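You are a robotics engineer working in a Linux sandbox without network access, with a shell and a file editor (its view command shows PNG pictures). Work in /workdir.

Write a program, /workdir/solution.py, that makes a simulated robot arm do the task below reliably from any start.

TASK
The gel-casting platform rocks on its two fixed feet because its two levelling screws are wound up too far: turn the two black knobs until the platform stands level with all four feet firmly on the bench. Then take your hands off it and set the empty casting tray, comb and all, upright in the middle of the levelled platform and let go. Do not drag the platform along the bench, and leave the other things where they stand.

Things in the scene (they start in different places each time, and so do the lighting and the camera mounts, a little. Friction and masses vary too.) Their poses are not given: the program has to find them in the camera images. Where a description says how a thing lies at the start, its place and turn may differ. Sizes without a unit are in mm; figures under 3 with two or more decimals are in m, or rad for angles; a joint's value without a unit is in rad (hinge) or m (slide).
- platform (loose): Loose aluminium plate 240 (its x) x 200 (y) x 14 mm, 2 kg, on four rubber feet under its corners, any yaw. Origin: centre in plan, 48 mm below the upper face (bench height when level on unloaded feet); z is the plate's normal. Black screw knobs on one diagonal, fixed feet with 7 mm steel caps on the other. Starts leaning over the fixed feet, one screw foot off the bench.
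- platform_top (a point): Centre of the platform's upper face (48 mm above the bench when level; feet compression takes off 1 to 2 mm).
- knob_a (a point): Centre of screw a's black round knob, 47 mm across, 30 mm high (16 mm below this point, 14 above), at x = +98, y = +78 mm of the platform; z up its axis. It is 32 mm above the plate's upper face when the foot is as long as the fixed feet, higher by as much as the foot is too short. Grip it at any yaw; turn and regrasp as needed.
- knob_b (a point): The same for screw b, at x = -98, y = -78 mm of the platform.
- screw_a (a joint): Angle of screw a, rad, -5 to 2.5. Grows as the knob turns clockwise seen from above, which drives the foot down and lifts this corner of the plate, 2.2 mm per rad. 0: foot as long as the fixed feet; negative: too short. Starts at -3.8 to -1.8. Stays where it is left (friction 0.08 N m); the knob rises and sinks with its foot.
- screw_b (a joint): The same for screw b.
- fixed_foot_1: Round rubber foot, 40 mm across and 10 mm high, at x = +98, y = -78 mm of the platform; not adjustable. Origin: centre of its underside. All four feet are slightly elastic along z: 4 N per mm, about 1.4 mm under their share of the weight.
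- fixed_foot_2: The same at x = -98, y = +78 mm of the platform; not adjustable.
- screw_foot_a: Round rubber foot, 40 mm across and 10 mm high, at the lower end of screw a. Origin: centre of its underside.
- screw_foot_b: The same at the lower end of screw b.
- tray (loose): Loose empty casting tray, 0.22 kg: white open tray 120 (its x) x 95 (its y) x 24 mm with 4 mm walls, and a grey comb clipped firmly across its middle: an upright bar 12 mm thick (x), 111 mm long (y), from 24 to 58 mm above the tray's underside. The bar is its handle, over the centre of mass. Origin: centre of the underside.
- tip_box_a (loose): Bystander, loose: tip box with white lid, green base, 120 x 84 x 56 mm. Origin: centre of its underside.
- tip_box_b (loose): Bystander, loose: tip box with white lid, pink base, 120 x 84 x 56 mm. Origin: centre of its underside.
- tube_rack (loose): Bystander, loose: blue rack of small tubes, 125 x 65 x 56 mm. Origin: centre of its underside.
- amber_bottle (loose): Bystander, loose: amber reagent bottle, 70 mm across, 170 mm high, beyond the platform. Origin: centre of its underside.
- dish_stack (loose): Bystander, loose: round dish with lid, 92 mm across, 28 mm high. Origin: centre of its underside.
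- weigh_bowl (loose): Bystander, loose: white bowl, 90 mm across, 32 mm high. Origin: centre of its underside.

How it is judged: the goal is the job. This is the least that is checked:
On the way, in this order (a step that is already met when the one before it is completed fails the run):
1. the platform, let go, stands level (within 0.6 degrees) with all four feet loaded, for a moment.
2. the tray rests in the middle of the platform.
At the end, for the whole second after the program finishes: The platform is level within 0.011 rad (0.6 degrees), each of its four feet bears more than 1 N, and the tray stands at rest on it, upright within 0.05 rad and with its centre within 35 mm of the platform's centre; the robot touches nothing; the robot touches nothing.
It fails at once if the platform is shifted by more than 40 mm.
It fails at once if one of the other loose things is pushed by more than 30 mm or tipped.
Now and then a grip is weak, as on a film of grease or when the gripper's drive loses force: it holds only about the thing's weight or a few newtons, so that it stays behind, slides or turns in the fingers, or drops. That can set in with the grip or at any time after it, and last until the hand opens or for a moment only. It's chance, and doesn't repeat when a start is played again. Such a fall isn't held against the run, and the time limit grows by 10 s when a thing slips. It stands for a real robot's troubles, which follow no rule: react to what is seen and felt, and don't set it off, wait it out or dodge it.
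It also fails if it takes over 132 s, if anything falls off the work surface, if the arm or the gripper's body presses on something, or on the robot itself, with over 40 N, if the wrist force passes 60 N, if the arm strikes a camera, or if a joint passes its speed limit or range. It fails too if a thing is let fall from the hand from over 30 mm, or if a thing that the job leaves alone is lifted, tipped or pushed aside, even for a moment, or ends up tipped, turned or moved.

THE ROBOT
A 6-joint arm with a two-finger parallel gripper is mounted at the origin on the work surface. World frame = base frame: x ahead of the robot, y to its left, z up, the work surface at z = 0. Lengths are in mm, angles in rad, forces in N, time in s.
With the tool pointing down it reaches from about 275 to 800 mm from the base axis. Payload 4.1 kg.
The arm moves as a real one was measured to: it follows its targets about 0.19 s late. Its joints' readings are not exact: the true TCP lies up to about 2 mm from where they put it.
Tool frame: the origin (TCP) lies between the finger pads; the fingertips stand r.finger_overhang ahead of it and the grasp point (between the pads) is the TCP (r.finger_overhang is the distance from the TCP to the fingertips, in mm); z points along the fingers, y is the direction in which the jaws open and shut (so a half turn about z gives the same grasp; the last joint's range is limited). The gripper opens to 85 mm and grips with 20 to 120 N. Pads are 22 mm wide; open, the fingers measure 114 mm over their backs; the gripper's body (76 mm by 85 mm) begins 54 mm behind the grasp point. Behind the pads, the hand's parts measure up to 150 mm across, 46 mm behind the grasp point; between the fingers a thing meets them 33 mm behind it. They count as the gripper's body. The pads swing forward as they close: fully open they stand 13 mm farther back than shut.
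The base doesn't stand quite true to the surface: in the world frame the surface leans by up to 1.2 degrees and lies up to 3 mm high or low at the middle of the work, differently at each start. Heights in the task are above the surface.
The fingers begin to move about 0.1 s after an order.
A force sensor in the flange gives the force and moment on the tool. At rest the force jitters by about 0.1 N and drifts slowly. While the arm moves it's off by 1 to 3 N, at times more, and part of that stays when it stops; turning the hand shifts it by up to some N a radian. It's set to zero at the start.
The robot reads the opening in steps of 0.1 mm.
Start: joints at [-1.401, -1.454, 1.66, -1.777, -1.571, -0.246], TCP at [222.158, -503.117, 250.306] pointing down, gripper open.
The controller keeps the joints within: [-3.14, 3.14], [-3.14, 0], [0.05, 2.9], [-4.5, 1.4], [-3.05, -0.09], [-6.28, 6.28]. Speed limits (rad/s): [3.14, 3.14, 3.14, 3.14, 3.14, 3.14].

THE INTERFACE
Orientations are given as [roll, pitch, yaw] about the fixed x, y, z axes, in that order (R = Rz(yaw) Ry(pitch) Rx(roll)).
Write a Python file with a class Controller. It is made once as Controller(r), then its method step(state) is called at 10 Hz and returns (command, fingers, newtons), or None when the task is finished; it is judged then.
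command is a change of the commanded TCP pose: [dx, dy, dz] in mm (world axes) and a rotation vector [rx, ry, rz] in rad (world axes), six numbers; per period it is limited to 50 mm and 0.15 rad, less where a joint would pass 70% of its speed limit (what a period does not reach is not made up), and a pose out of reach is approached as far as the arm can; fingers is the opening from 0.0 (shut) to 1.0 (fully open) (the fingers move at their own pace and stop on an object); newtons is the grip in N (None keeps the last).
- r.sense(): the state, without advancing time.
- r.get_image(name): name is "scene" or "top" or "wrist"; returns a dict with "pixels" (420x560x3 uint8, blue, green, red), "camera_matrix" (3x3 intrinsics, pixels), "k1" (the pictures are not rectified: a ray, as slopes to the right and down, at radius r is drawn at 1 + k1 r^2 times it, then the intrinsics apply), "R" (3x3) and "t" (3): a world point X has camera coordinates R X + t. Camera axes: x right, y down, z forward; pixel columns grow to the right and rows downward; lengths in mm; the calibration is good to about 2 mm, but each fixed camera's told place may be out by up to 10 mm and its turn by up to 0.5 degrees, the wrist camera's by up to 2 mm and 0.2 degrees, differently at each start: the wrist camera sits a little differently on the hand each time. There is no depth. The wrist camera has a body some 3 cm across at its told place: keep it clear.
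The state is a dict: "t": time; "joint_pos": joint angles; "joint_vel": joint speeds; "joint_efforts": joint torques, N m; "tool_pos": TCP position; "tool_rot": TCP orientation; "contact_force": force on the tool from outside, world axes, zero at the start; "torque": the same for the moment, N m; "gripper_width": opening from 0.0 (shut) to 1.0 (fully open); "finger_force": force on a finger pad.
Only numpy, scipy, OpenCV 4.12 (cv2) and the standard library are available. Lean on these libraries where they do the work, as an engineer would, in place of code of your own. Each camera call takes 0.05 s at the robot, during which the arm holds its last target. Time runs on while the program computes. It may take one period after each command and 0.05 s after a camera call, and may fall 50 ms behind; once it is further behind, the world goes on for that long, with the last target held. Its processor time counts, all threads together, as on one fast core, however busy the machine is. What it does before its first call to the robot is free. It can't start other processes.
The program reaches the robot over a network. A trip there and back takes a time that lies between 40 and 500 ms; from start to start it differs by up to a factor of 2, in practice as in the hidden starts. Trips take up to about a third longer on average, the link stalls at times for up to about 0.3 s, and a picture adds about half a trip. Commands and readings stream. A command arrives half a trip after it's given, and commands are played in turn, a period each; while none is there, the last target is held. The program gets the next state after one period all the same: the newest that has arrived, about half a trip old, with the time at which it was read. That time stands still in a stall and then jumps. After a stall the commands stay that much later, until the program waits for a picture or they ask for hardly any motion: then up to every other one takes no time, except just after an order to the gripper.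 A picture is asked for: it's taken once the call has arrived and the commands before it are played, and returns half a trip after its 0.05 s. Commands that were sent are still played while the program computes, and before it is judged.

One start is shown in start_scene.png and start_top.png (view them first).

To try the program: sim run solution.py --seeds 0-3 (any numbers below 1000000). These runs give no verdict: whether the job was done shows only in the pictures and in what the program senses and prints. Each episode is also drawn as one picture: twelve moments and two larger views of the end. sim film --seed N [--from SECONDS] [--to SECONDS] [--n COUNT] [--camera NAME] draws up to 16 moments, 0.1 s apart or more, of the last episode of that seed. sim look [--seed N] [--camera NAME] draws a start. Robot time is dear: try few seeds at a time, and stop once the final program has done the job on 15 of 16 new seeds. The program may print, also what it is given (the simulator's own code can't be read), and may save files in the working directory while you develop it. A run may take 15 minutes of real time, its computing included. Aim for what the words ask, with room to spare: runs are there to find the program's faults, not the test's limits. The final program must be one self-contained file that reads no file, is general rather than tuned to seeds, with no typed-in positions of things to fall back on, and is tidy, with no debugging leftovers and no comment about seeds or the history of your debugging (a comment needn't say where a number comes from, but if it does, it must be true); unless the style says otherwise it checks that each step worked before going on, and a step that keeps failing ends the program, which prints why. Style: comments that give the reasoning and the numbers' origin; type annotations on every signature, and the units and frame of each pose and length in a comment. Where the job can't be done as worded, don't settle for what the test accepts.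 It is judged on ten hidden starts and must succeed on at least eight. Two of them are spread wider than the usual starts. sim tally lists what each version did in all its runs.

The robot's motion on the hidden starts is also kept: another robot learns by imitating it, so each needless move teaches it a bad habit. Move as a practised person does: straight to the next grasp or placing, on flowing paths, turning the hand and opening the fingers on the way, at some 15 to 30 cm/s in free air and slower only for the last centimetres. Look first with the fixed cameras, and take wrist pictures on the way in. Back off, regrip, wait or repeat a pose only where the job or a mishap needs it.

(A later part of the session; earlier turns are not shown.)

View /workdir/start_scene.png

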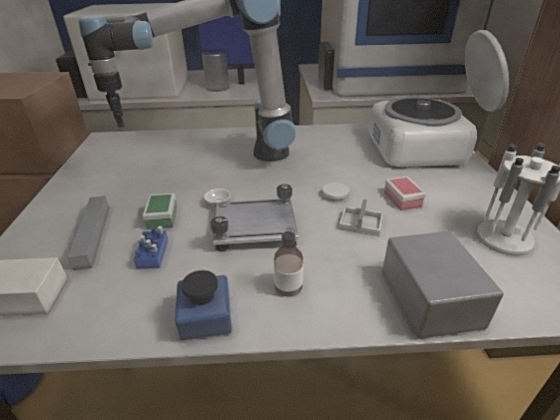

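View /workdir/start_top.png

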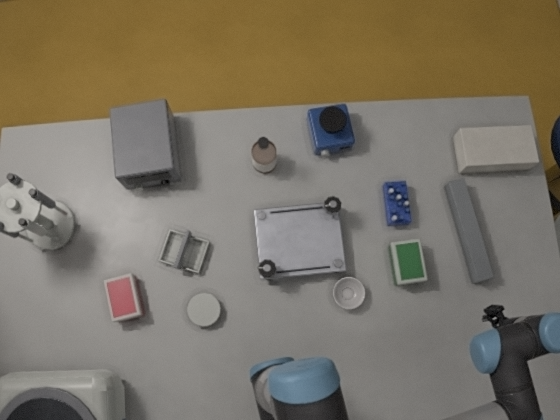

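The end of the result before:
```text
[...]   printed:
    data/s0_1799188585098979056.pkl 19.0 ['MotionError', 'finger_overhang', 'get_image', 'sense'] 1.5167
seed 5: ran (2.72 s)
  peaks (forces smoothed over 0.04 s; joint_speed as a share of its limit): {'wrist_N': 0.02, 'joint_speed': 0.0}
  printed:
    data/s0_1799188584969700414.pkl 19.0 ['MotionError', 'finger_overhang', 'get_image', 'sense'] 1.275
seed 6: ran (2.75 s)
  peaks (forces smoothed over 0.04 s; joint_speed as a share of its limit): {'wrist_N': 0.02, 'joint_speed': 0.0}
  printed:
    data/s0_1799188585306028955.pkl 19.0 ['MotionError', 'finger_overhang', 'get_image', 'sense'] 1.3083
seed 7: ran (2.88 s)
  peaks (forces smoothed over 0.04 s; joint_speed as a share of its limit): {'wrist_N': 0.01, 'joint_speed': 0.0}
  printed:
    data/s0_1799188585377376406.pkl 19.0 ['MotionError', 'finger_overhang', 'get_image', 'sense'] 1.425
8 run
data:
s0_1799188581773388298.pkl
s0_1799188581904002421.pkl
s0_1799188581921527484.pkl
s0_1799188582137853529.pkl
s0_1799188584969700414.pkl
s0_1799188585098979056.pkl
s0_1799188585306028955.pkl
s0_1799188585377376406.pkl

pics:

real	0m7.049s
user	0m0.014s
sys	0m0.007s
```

```bash
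cd /workdir; cd data; i=0; for n in 2137853529 1904002421 1921527484 1773388298 5098979056 4969700414 5306028955 5377376406; do mv s0_179918858$n.pkl start_$i.pkl; i=$((i+1)); done; cd ..; cat > m.py <<'E'
import pickle,cv2,numpy as np
D=[pickle.load(open(f'data/start_{i}.pkl','rb')) for i in range(8)]
for c in('top','scene'):
    ims=[d[c]['pixels'] for d in D]+[D[0]['wrist']['pixels']]
    cv2.imwrite(f'pics/m_{c}.png',np.vstack([np.hstack(ims[i:i+3]) for i in(0,3,6)]))
    for d in D: print(c,-d[c]['R'].T@d[c]['t'],d[c]['camera_matrix'][0],d[c]['k1'])
for d in D: c='wrist';print(c,-d[c]['R'].T@d[c]['t'],d[c]['camera_matrix'][0],d[c]['k1'],d[c]['R'][2])
E
python3 m.py; sim look --seed 9; ls -la . pics
```

View /workdir/pics/m_top.png

View /workdir/pics/m_scene.png

```text
top [ 243.70745366  -24.6356501  1491.38062676] [526.01699919   0.         279.86859594] -0.15040733679675192
top [ 261.94025119   15.76130601 1472.47780194] [526.01699919   0.         279.86859594] -0.15040733679675192
top [ 233.73136976  -36.84993012 1471.09846649] [526.01699919   0.         279.86859594] -0.15040733679675192
top [ 237.56453292  -28.32892545 1496.6287594 ] [526.01699919   0.         279.86859594] -0.15040733679675192
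top [ 272.64879121  -10.33812293 1496.01813734] [526.01699919   0.         279.86859594] -0.15040733679675192
top [ 244.07317504  -33.8428314  1497.27887824] [526.01699919   0.         279.86859594] -0.15040733679675192
top [ 254.52044907   -7.32353942 1474.86082814] [526.01699919   0.         279.86859594] -0.15040733679675192
top [ 207.62614271  -32.72784097 1474.83844559] [526.01699919   0.         279.86859594] -0.15040733679675192
scene [1441.36150253  -54.25918851  733.59396512] [379.47499559   0.         277.9823855 ] -0.007732116152696026
scene [1438.92898517  -23.38010076  713.82638474] [379.47499559   0.         277.9823855 ] -0.007732116152696026
scene [1409.79177856  -26.665195    724.4557859 ] [379.47499559   0.         277.9823855 ] -0.007732116152696026
scene [1416.15119039  -20.13751662  737.99092161] [379.47499559   0.         277.9823855 ] -0.007732116152696026
scene [1462.15815019  -23.96194374  713.54653604] [379.47499559   0.         277.9823855 ] -0.007732116152696026
scene [1455.45270817  -34.84452654  725.00526602] [379.47499559   0.         277.9823855 ] -0.007732116152696026
scene [1454.53168808  -17.30343606  725.86339297] [379.47499559   0.         277.9823855 ] -0.007732116152696026
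scene [1408.54160743  -47.85484216  713.17101163] [379.47499559   0.         277.9823855 ] -0.007732116152696026
wrist [ 236.55838518 -575.36524021  373.98697076] [315.92633374   0.         284.13683218] 0.00813275196609909 [-0.11284712  0.2576816  -0.95961749]
wrist [ 236.55815017 -575.36528005  373.98589426] [315.92633374   0.         284.13683218] 0.00813275196609909 [-0.11284701  0.25768157 -0.95961751]
wrist [ 236.55935124 -575.36634395  373.98409011] [315.92633374   0.         284.13683218] 0.00813275196609909 [-0.11284702  0.25768163 -0.95961749]
wrist [ 236.5586317  -575.36563612  373.98633505] [315.92633374   0.         284.13683218] 0.00813275196609909 [-0.11284702  0.25768155 -0.95961751]
wrist [ 236.5576473  -575.36494425  373.98582545] [315.92633374   0.         284.13683218] 0.00813275196609909 [-0.11284698  0.25768156 -0.95961751]
wrist [ 236.55965334 -575.36629582  373.98488746] [315.92633374   0.         284.13683218] 0.00813275196609909 [-0.11284712  0.25768149 -0.95961752]
wrist [ 236.55820024 -575.36532126  373.98610322] [315.92633374   0.         284.13683218] 0.00813275196609909 [-0.11284713  0.25768162 -0.95961748]
wrist [ 236.55745337 -575.36480674  373.98542651] [315.92633374   0.         284.13683218] 0.00813275196609909 [-0.11284703  0.25768152 -0.95961752]
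picture: /workdir/pics/look_1.png
.:
total 600
drwxr-xr-x  4 agent agent   4096 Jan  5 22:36 .
drwxr-xr-x 23 root  root    4096 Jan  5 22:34 ..
drwxr-xr-x  2 agent agent   4096 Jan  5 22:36 data
-rw-r--r--  1 agent agent    458 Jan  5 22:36 m.py
drwxr-xr-x  2 agent agent   4096 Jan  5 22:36 pics
-rw-r--r--  1 agent agent    656 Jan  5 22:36 probe0.py
-rw-r--r--  1 agent agent 310150 Jan  1  1970 start_scene.png
-rw-r--r--  1 agent agent 274729 Jan  1  1970 start_top.png

pics:
total 6500
drwxr-xr-x 2 agent agent    4096 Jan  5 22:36 .
drwxr-xr-x 4 agent agent    4096 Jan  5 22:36 ..
-rw-r--r-- 1 agent agent  318001 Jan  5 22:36 look_1.png
-rw-r--r-- 1 agent agent 3336837 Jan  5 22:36 m_scene.png
-rw-r--r-- 1 agent agent 2989987 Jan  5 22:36 m_top.png
```

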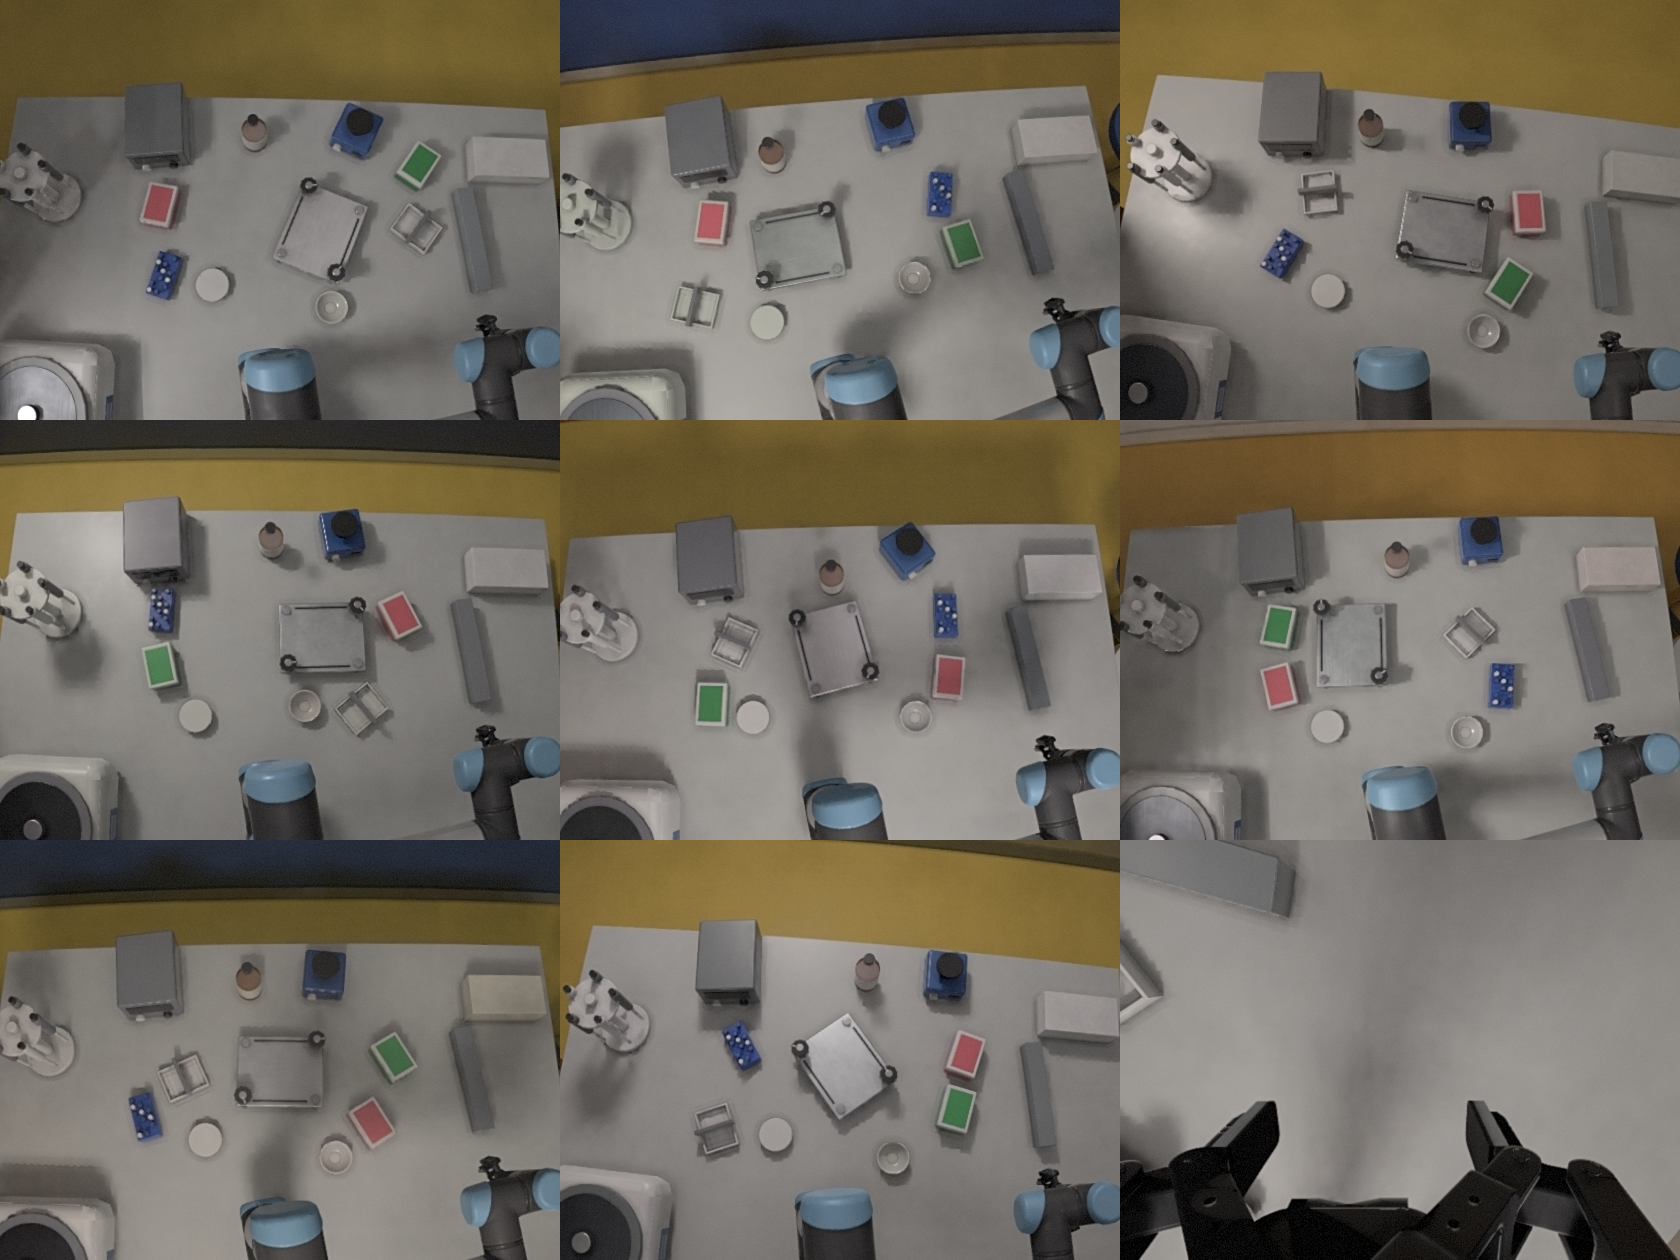

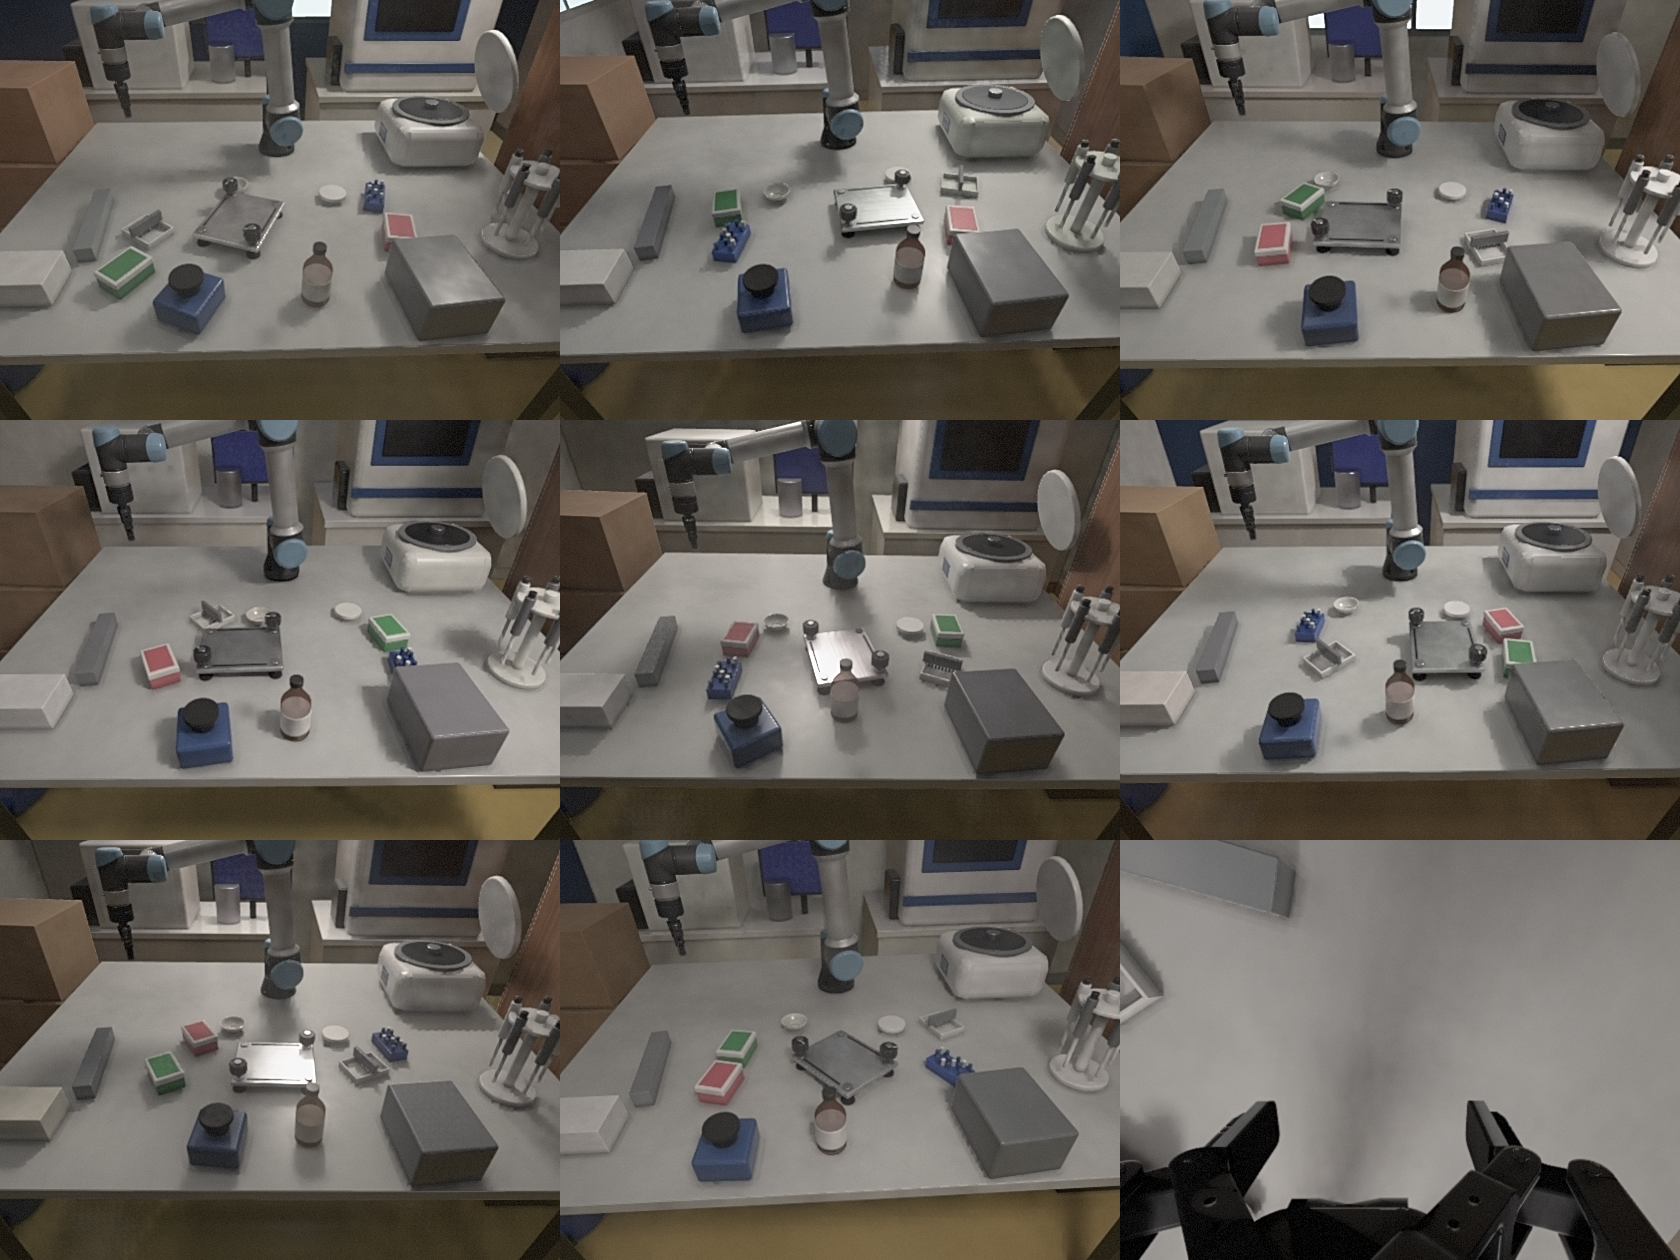

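```bash
cd /workdir; cat > m.py <<'E'
import pickle,cv2,numpy as np
D=[pickle.load(open(f'data/start_{i}.pkl','rb')) for i in range(8)]
def z(i,c,x,y): return cv2.resize(D[i][c]['pixels'][y-65:y+65,x-100:x+100],None,fx=4,fy=4,interpolation=cv2.INTER_CUBIC)
cv2.imwrite('pics/z.png',np.vstack([np.hstack([z(0,'top',360,230),z(0,'scene',210,220)]),np.hstack([z(6,'top',240,230),z(6,'scene',310,220)])]))
E
python3 m.py
```

View /workdir/pics/z.png

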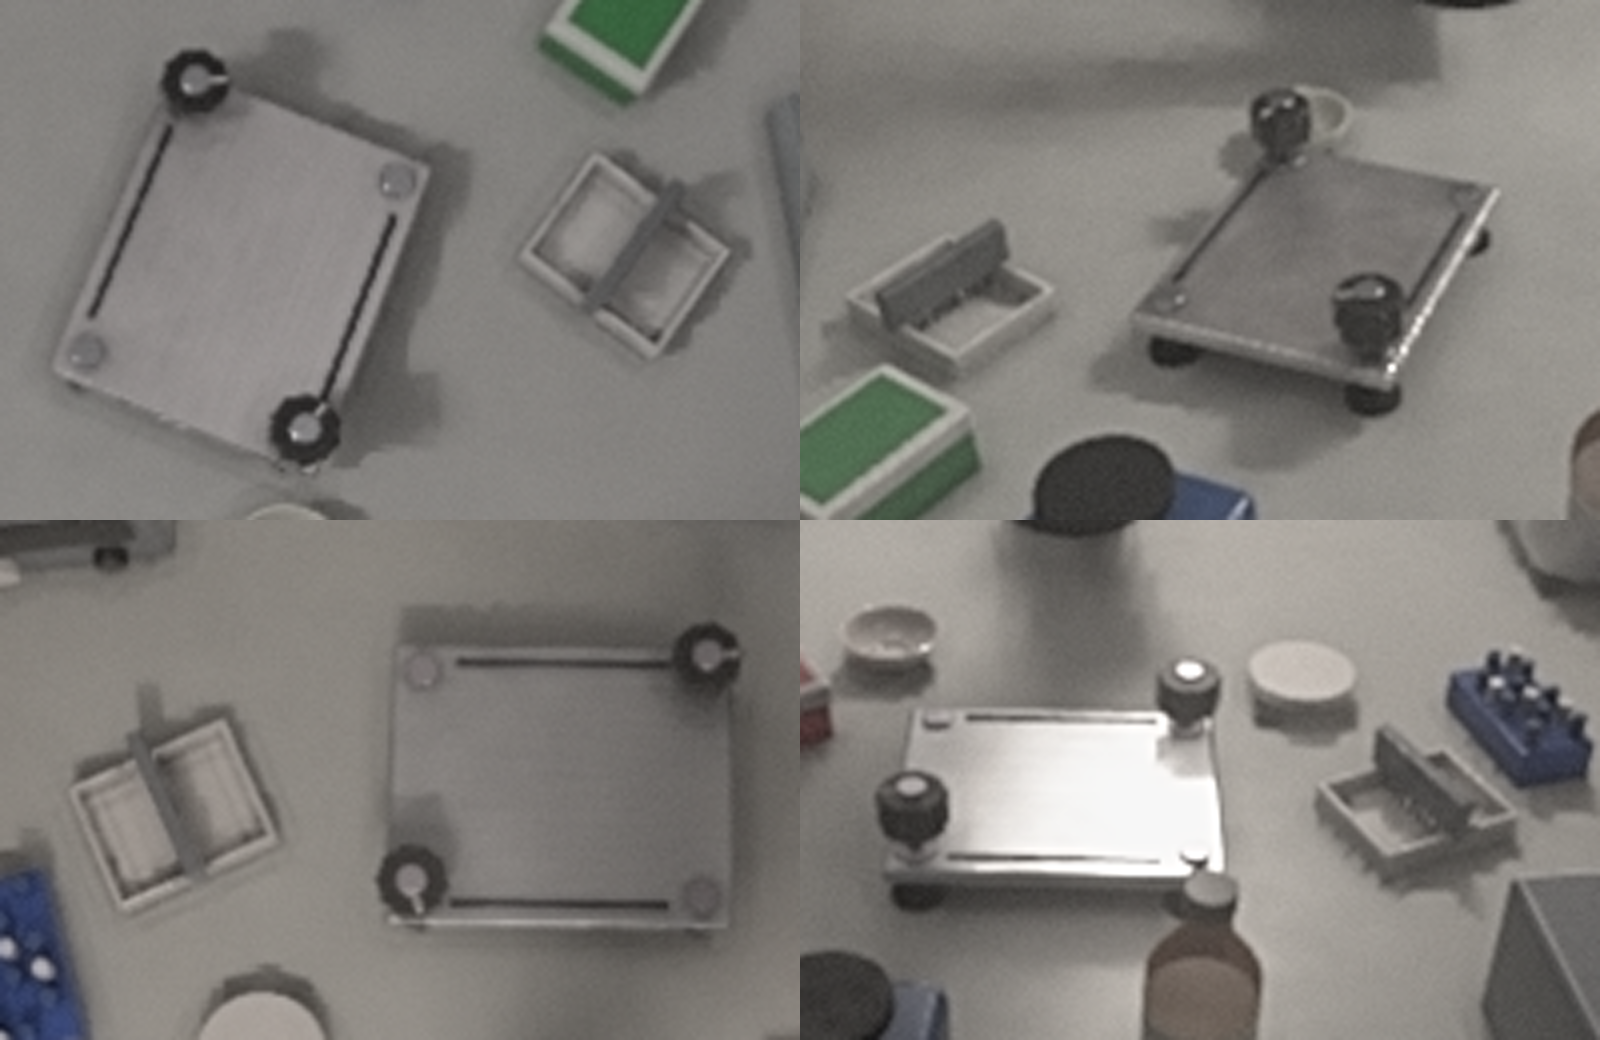

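```bash
cd /workdir; mkdir -p looks; time for s in $(seq 100 159); do p=$(sim look --seed $s --camera top | awk '{print $2}'); mv $p looks/top_$s.png; done; python3 -c "
import cv2,numpy as np
I=[cv2.imread(f'looks/top_{s}.png') for s in range(100,130)];print(I[0].shape)
I=[i[90:370,100:480] for i in I]
cv2.imwrite('pics/z.png',np.vstack([np.hstack(I[i:i+5]) for i in range(0,30,5)]))"
```

View /workdir/pics/z.png

```text
(420, 560, 3)

real	1m33.671s
user	0m1.579s
sys	0m0.377s
```

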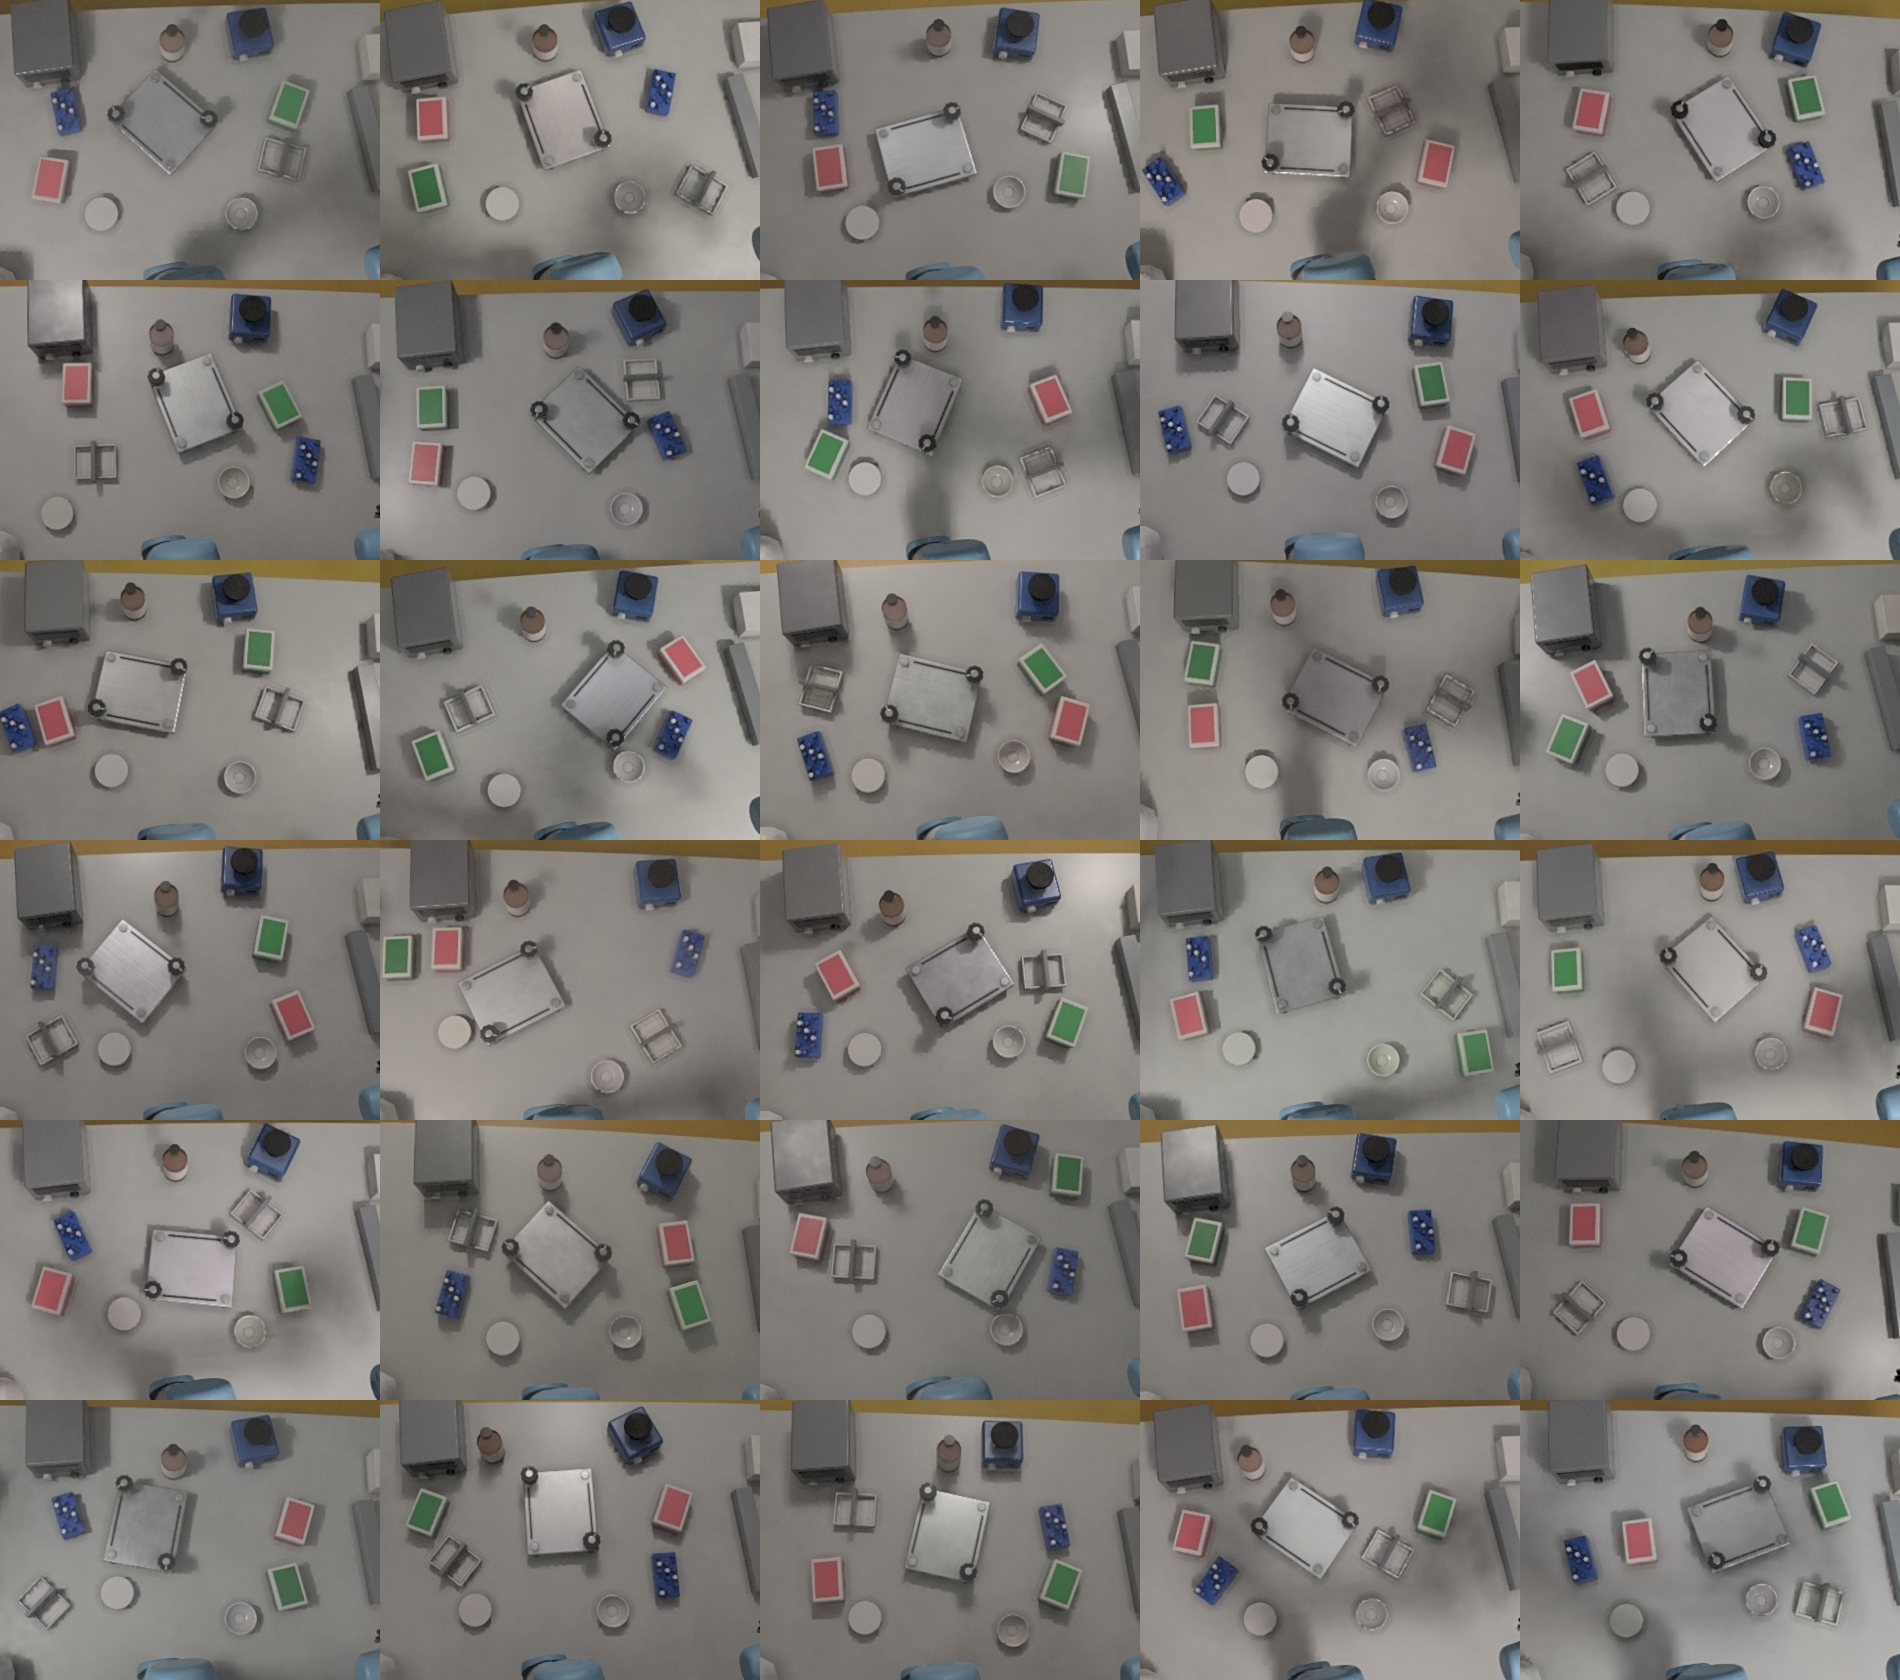

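```bash
cd /workdir; cat > vis.py <<'E'
import cv2, numpy as np
from scipy import ndimage
from scipy.spatial.transform import Rotation
cv2.setNumThreads(1)
class View:
    def __init__(s,im):
        s.bgr=im['pixels']; s.K=np.asarray(im['camera_matrix']); s.k1=im['k1']; s.R=np.asarray(im['R']); s.t=np.asarray(im['t'])
        s.eye=-s.R.T@s.t
        s.grey=cv2.cvtColor(s.bgr,cv2.COLOR_BGR2GRAY).astype(np.float32)
        s.log=np.log(s.grey+10)
    def project(s,P):
        c=P@s.R.T+s.t; xy=c[...,:2]/c[...,2:]
        xy=xy*(1+s.k1*np.minimum((xy**2).sum(-1,keepdims=True),2))
        return xy*s.K[[0,1],[0,1]]+s.K[:2,2]
    def sample(s,P,img=None):
        uv=s.project(P).astype(np.float32)
        return cv2.remap(s.log if img is None else img,uv,None,cv2.INTER_LINEAR,borderMode=cv2.BORDER_REPLICATE)
def grid(lo,hi,z,cell):
    X,Y=np.meshgrid(np.arange(lo[0],hi[0],cell),np.arange(lo[1],hi[1],cell),indexing='ij')
    return np.dstack([X,Y,np.full_like(X,z)])
def rz(a): return Rotation.from_euler('z',a).as_matrix()
LO,HI=(200.,-600.),(900.,600.)
def find_platform(v):
    G=grid(LO,HI,99.,2.); I=v.sample(G)
    r=np.hypot(*np.mgrid[-17:18,-17:18])*2
    def mean(a,b):
        k=((r>=a)&(r<b)).astype(np.float32); return cv2.filter2D(I,-1,k/k.sum())
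    ring=mean(13,21); out=mean(27,33)-ring; cen=mean(0,7)-ring
    S=np.minimum(out,2*cen)+.3*np.minimum(cen,2*out)
    pk=np.argwhere((S==ndimage.maximum_filter(S,15))&(S>.1))
    pk=pk[np.argsort(-S[tuple(pk.T)])][:15]
    res=[]
    for i in range(len(pk)):
        for j in range(i):
            a,b=G[tuple(pk[i])],G[tuple(pk[j])]
            if abs(np.linalg.norm(a-b)-250.5)>16: continue
            yaw=np.arctan2(*(a-b)[1::-1])-np.arctan2(78,98)
            res.append((min(S[tuple(pk[i])],S[tuple(pk[j])]),a,b,yaw))
    res.sort(key=lambda x:-x[0])
    return res
def find_tray(v,lo=LO,hi=HI,z0=0.,cell=2.5):
    G=grid(lo,hi,z0+24,cell); I=v.sample(G)
    G2=G+[0,0,26]; B=v.sample(G2)
    ridge=np.minimum(cv2.morphologyEx(I,cv2.MORPH_TOPHAT,np.ones((5,5),np.uint8)),.2)
    n=int(85/cell); X,Y=np.mgrid[-n:n+1,-n:n+1]*cell
    best=np.full(I.shape,-9.,np.float32); arg=np.zeros(I.shape)
    def f(im,p,m): return cv2.filter2D(im,-1,(p/p.sum()-m/m.sum()).astype(np.float32))
    for yaw in np.arange(0,np.pi,np.pi/36):
        x=abs(X*np.cos(yaw)+Y*np.sin(yaw)); y=abs(-X*np.sin(yaw)+Y*np.cos(yaw))
        d=np.maximum(x-58,y-45.5)
        rim=f(ridge,(abs(d)<2.5)&(x>12),(abs(d)>4)&(abs(d)<8)&(x>12))
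        bar=f(B,(x>14)&(x<40)&(y<45),(x<6)&(y<52))
        S=rim+np.minimum(bar,.2)*.2
        arg[S>best]=yaw; best=np.maximum(best,S)
    i=np.unravel_index(best.argmax(),best.shape)
    far=np.linalg.norm(G-G[i],axis=2)>60
    return G[i]-[0,0,24],arg[i],best[i],best[far].max() if far.any() else 0
E
cat > t1.py <<'E'
from vis import *
import pickle,time
D=[pickle.load(open(f'data/start_{i}.pkl','rb'))['top'] for i in range(8)]
D+=[dict(D[6],pixels=cv2.imread(f'looks/top_{s}.png')) for s in range(100,160)]
A=[];T=[]
for n,d in enumerate(D):
    v=View(d); t=time.time(); res=find_platform(v); t1=time.time(); tr=find_tray(v); t2=time.time()
    s,a,b,yaw=res[0]
    an=[]
    for k in(a,b):
        th=np.arange(0,2*np.pi,.05)[:,None]; r=np.arange(13,20.)[None]
        P=np.dstack([k[0]+r*np.cos(th),k[1]+r*np.sin(th),k[2]+0*r*th])
        p=v.sample(P).mean(1); an.append((th[p.argmax(),0]-yaw-1.23)%(2*np.pi)+1.23)
    if an[0]>1.23+np.pi: an=[(x-np.pi)%(2*np.pi) for x in an]
    A.append(an)
    print(n,[round(float(x[0]),2) for x in res[:2]],((a+b)/2)[:2],np.round(an,2),tr[0][:2],np.round(tr[2:],3),round(t1-t,2),round(t2-t1,2))
    T.append(v.sample(grid((-80,-80),(80,80),24.,1.)@rz(tr[1]).T+tr[0],v.bgr))
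print(np.sort(np.ravel(A)).round(2))
T+=[T[0]*0]*2
cv2.imwrite('pics/z.png',np.vstack([np.hstack(T[i:i+10]) for i in range(0,70,10)]))
E
python3 t1.py
```

View /workdir/pics/z.png

```text
0 [0.99, 0.26] [ 530. -123.] [2.88 2.08] [ 547.5 -397.5] [0.159 0.09 ] 0.05 0.36
1 [0.84, 0.28] [495. 115.] [3.62 2.72] [355. 415.] [0.092 0.077] 0.03 0.34
2 [0.9, 0.37] [ 542. -104.] [2.79 2.69] [ 422.5 -292.5] [0.088 0.084] 0.04 0.34
3 [0.97, 0.32] [ 548. -135.] [2.29 3.29] [ 352.5 -247.5] [0.144 0.09 ] 0.03 0.34
4 [1.01, 0.27] [555.   4.] [2.42 2.82] [582.5 287.5] [0.179 0.084] 0.03 0.35
5 [0.82, 0.24] [547. 120.] [2.26 3.11] [ 575. -215.] [0.155 0.089] 0.04 0.34
6 [0.69, 0.38] [548. -17.] [3.2 1.8] [530.  257.5] [0.162 0.087] 0.03 0.34
7 [0.94, 0.41] [552.  -1.] [3.  3.7] [347.5 337.5] [0.156 0.086] 0.03 0.35
8 [0.61, 0.2] [604.  31.] [3.61 2.81] [ 497.5 -302.5] [0.157 0.081] 0.04 0.34
9 [0.88, 0.29] [608. -26.] [2.77 2.07] [ 410. -415.] [0.124 0.094] 0.03 0.34
10 [0.7, 0.25] [517.  24.] [2.2 3.3] [480.  287.5] [0.093 0.073] 0.04 0.34
11 [0.88, 0.28] [550.  14.] [3.48 2.48] [ 640.  -222.5] [0.164 0.088] 0.03 0.35
12 [1.16, 0.4] [582. -79.] [2.64 2.15] [447.5 287.5] [0.161 0.092] 0.03 0.34
13 [0.89, 0.52] [598. -58.] [2.54 3.12] [777.5 297.5] [0.076 0.074] 0.03 0.34
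14 [0.91, 0.3] [552. -84.] [3.28 1.98] [ 672.5 -252.5] [0.107 0.079] 0.03 0.34
15 [0.96, 0.36] [595.  52.] [1.74 2.84] [ 405.  -302.5] [0.156 0.08 ] 0.03 0.34
16 [0.99, 0.36] [557. -59.] [2.04 1.86] [560.  257.5] [0.116 0.092] 0.03 0.34
17 [0.89, 0.48] [571. -18.] [3.26 1.76] [ 560.  -427.5] [0.118 0.081] 0.03 0.34
18 [0.9, 0.38] [576.  97.] [3.13 2.73] [ 692.5 -267.5] [0.093 0.088] 0.03 0.34
19 [0.87, 0.47] [ 559. -167.] [3.51 3.01] [530.  237.5] [0.163 0.082] 0.03 0.34
20 [0.95, 0.3] [556.   5.] [2.22 3.52] [590.  322.5] [0.15  0.083] 0.03 0.34
21 [0.79, 0.28] [558. -59.] [1.82 2.02] [ 550. -390.] [0.159 0.086] 0.03 0.34
22 [0.86, 0.49] [570.  44.] [3.79 2.35] [ 645.  -342.5] [0.117 0.077] 0.03 0.34
23 [0.67, 0.51] [577. 117.] [3.31 3.16] [387.5 342.5] [0.151 0.079] 0.03 0.34
24 [0.71, 0.32] [510. 119.] [2.4  2.95] [ 392.5 -280. ] [0.146 0.075] 0.03 0.35
25 [0.84, 0.33] [558. -72.] [2.19 1.99] [575. 270.] [0.083 0.074] 0.04 0.34
26 [0.79, 0.26] [594.  38.] [3.34 1.94] [ 510.  -372.5] [0.157 0.08 ] 0.03 0.35
27 [0.79, 0.26] [582. -52.] [2.   2.69] [365. 375.] [0.157 0.089] 0.04 0.36
28 [0.9, 0.41] [526. -49.] [2.92 3.17] [ 687.5 -240. ] [0.108 0.094] 0.04 0.36
29 [0.75, 0.22] [566.  -7.] [1.97 3.06] [642.5 232.5] [0.121 0.085] 0.04 0.35
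30 [0.59, 0.36] [ 559. -155.] [2.59 3.19] [552.5 227.5] [0.096 0.086] 0.04 0.34
31 [0.83, 0.55] [551. -11.] [2.13 2.08] [ 460.  -437.5] [0.139 0.079] 0.03 0.35
32 [0.9, 0.41] [557. -83.] [3.39 1.8 ] [420.  317.5] [0.155 0.079] 0.03 0.34
33 [0.68, 0.28] [589.  78.] [3.18 2.23] [ 425. -295.] [0.084 0.074] 0.03 0.36
34 [0.88, 0.39] [630. -17.] [3.28 2.5 ] [497.5 280. ] [0.095 0.087] 0.04 0.36
35 [0.66, 0.37] [563. -37.] [2.94 2.49] [645.  227.5] [0.108 0.082] 0.04 0.36
36 [0.9, 0.29] [585.  25.] [2.79 3.09] [ 512.5 -207.5] [0.164 0.079] 0.04 0.35
37 [0.8, 0.28] [ 588. -125.] [1.82 2.07] [ 370. -350.] [0.102 0.081] 0.03 0.35
38 [0.85, 0.32] [550. -15.] [2.88 2.73] [ 527.5 -327.5] [0.182 0.085] 0.03 0.36
39 [0.86] [613.  23.] [3.47 2.57] [ 495. -440.] [0.119 0.097] 0.04 0.37
40 [0.98, 0.38] [588. -59.] [3.01 3.01] [530. 190.] [0.092 0.076] 0.04 0.36
41 [0.67, 0.34] [604. -17.] [2.29 3.24] [ 537.5 -427.5] [0.159 0.084] 0.04 0.36
42 [0.59, 0.32] [544. -41.] [2.62 2.97] [382.5 307.5] [0.081 0.08 ] 0.04 0.37
43 [0.77, 0.22] [546. -69.] [3.4  2.85] [ 485. -360.] [0.13  0.076] 0.04 0.38
44 [0.75, 0.3] [600. -71.] [2.64 2.24] [450.  382.5] [0.127 0.085] 0.04 0.38
45 [0.89, 0.33] [537. -16.] [1.96 3.96] [337.5 287.5] [0.142 0.086] 0.04 0.37
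46 [0.55, 0.34] [575.  17.] [2.62 3.02] [ 632.5 -280. ] [0.147 0.08 ] 0.04 0.38
47 [0.71, 0.32] [559. -53.] [1.77 3.52] [ 550.  -312.5] [0.148 0.079] 0.04 0.38
48 [0.92, 0.64] [562.  23.] [2.59 3.49] [ 525.  -232.5] [0.152 0.089] 0.04 0.37
49 [0.91, 0.33] [610. 133.] [2.5  3.75] [ 585.  -317.5] [0.166 0.09 ] 0.04 0.38
50 [0.74, 0.29] [595. -41.] [1.89 3.48] [405. 255.] [0.125 0.088] 0.04 0.38
51 [0.75, 0.22] [549. 143.] [2.29 3.04] [475.  332.5] [0.084 0.079] 0.04 0.38
52 [0.66, 0.29] [562. -77.] [3.25 3.55] [437.5 287.5] [0.133 0.087] 0.04 0.38
53 [0.98, 0.27] [ 605. -114.] [3.6  3.17] [515.  192.5] [0.122 0.088] 0.04 0.38
54 [0.75, 0.28] [601. -81.] [3.47 3.27] [ 482.5 -437.5] [0.164 0.083] 0.04 0.37
55 [1.04, 0.32] [594. -72.] [3.68 2.43] [415. 355.] [0.109 0.066] 0.04 0.38
56 [0.97] [579.  47.] [3.73 2.68] [542.5 242.5] [0.125 0.078] 0.04 0.37
57 [0.56, 0.41] [ 556. -176.] [2.55 3.2 ] [375. 330.] [0.149 0.075] 0.04 0.37
58 [0.89, 0.4] [548.  68.] [2.17 2.47] [ 562.5 -277.5] [0.13  0.094] 0.04 0.38
59 [0.68, 0.42] [ 540. -151.] [3.51 2.61] [ 502.5 -325. ] [0.153 0.073] 0.04 0.37
60 [0.84, 0.47] [625. -40.] [3.41 3.01] [ 565. -400.] [0.088 0.086] 0.04 0.38
61 [0.73, 0.27] [619. -34.] [3.14 3.74] [595.  372.5] [0.133 0.08 ] 0.04 0.38
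62 [0.85, 0.33] [626. 100.] [2.81 2.61] [ 680. -250.] [0.131 0.087] 0.04 0.37
63 [1.0] [592.  89.] [3.28 2.93] [595.  307.5] [0.141 0.094] 0.04 0.39
64 [0.96, 0.33] [ 519. -162.] [2.78 3.93] [ 500.  -397.5] [0.115 0.09 ] 0.04 0.38
65 [0.89, 0.26] [611. -40.] [2.63 2.33] [537.5 375. ] [0.121 0.081] 0.04 0.38
66 [0.61, 0.3] [540.  14.] [2.81 3.31] [ 537.5 -222.5] [0.141 0.085] 0.04 0.37
67 [0.94] [ 566. -117.] [3.56 3.51] [560.  217.5] [0.116 0.086] 0.04 0.38
[1.74 1.76 1.77 1.8  1.8  1.82 1.82 1.86 1.89 1.94 1.96 1.97 1.98 1.99
 2.   2.02 2.04 2.07 2.07 2.08 2.08 2.13 2.15 2.17 2.19 2.2  2.22 2.23
 2.24 2.26 2.29 2.29 2.29 2.33 2.35 2.4  2.42 2.43 2.47 2.48 2.49 2.5
 2.5  2.54 2.55 2.57 2.59 2.59 2.61 2.61 2.62 2.62 2.63 2.64 2.64 2.68
 2.69 2.69 2.72 2.73 2.73 2.77 2.78 2.79 2.79 2.81 2.81 2.81 2.82 2.84
 2.85 2.88 2.88 2.92 2.93 2.94 2.95 2.97 3.   3.01 3.01 3.01 3.01 3.02
 3.04 3.06 3.09 3.11 3.12 3.13 3.14 3.16 3.17 3.17 3.18 3.19 3.2  3.2
 3.24 3.25 3.26 3.27 3.28 3.28 3.28 3.29 3.3  3.31 3.31 3.34 3.39 3.4
 3.41 3.47 3.47 3.48 3.48 3.49 3.51 3.51 3.51 3.52 3.52 3.55 3.56 3.6
 3.61 3.62 3.68 3.7  3.73 3.74 3.75 3.79 3.93 3.96]
```

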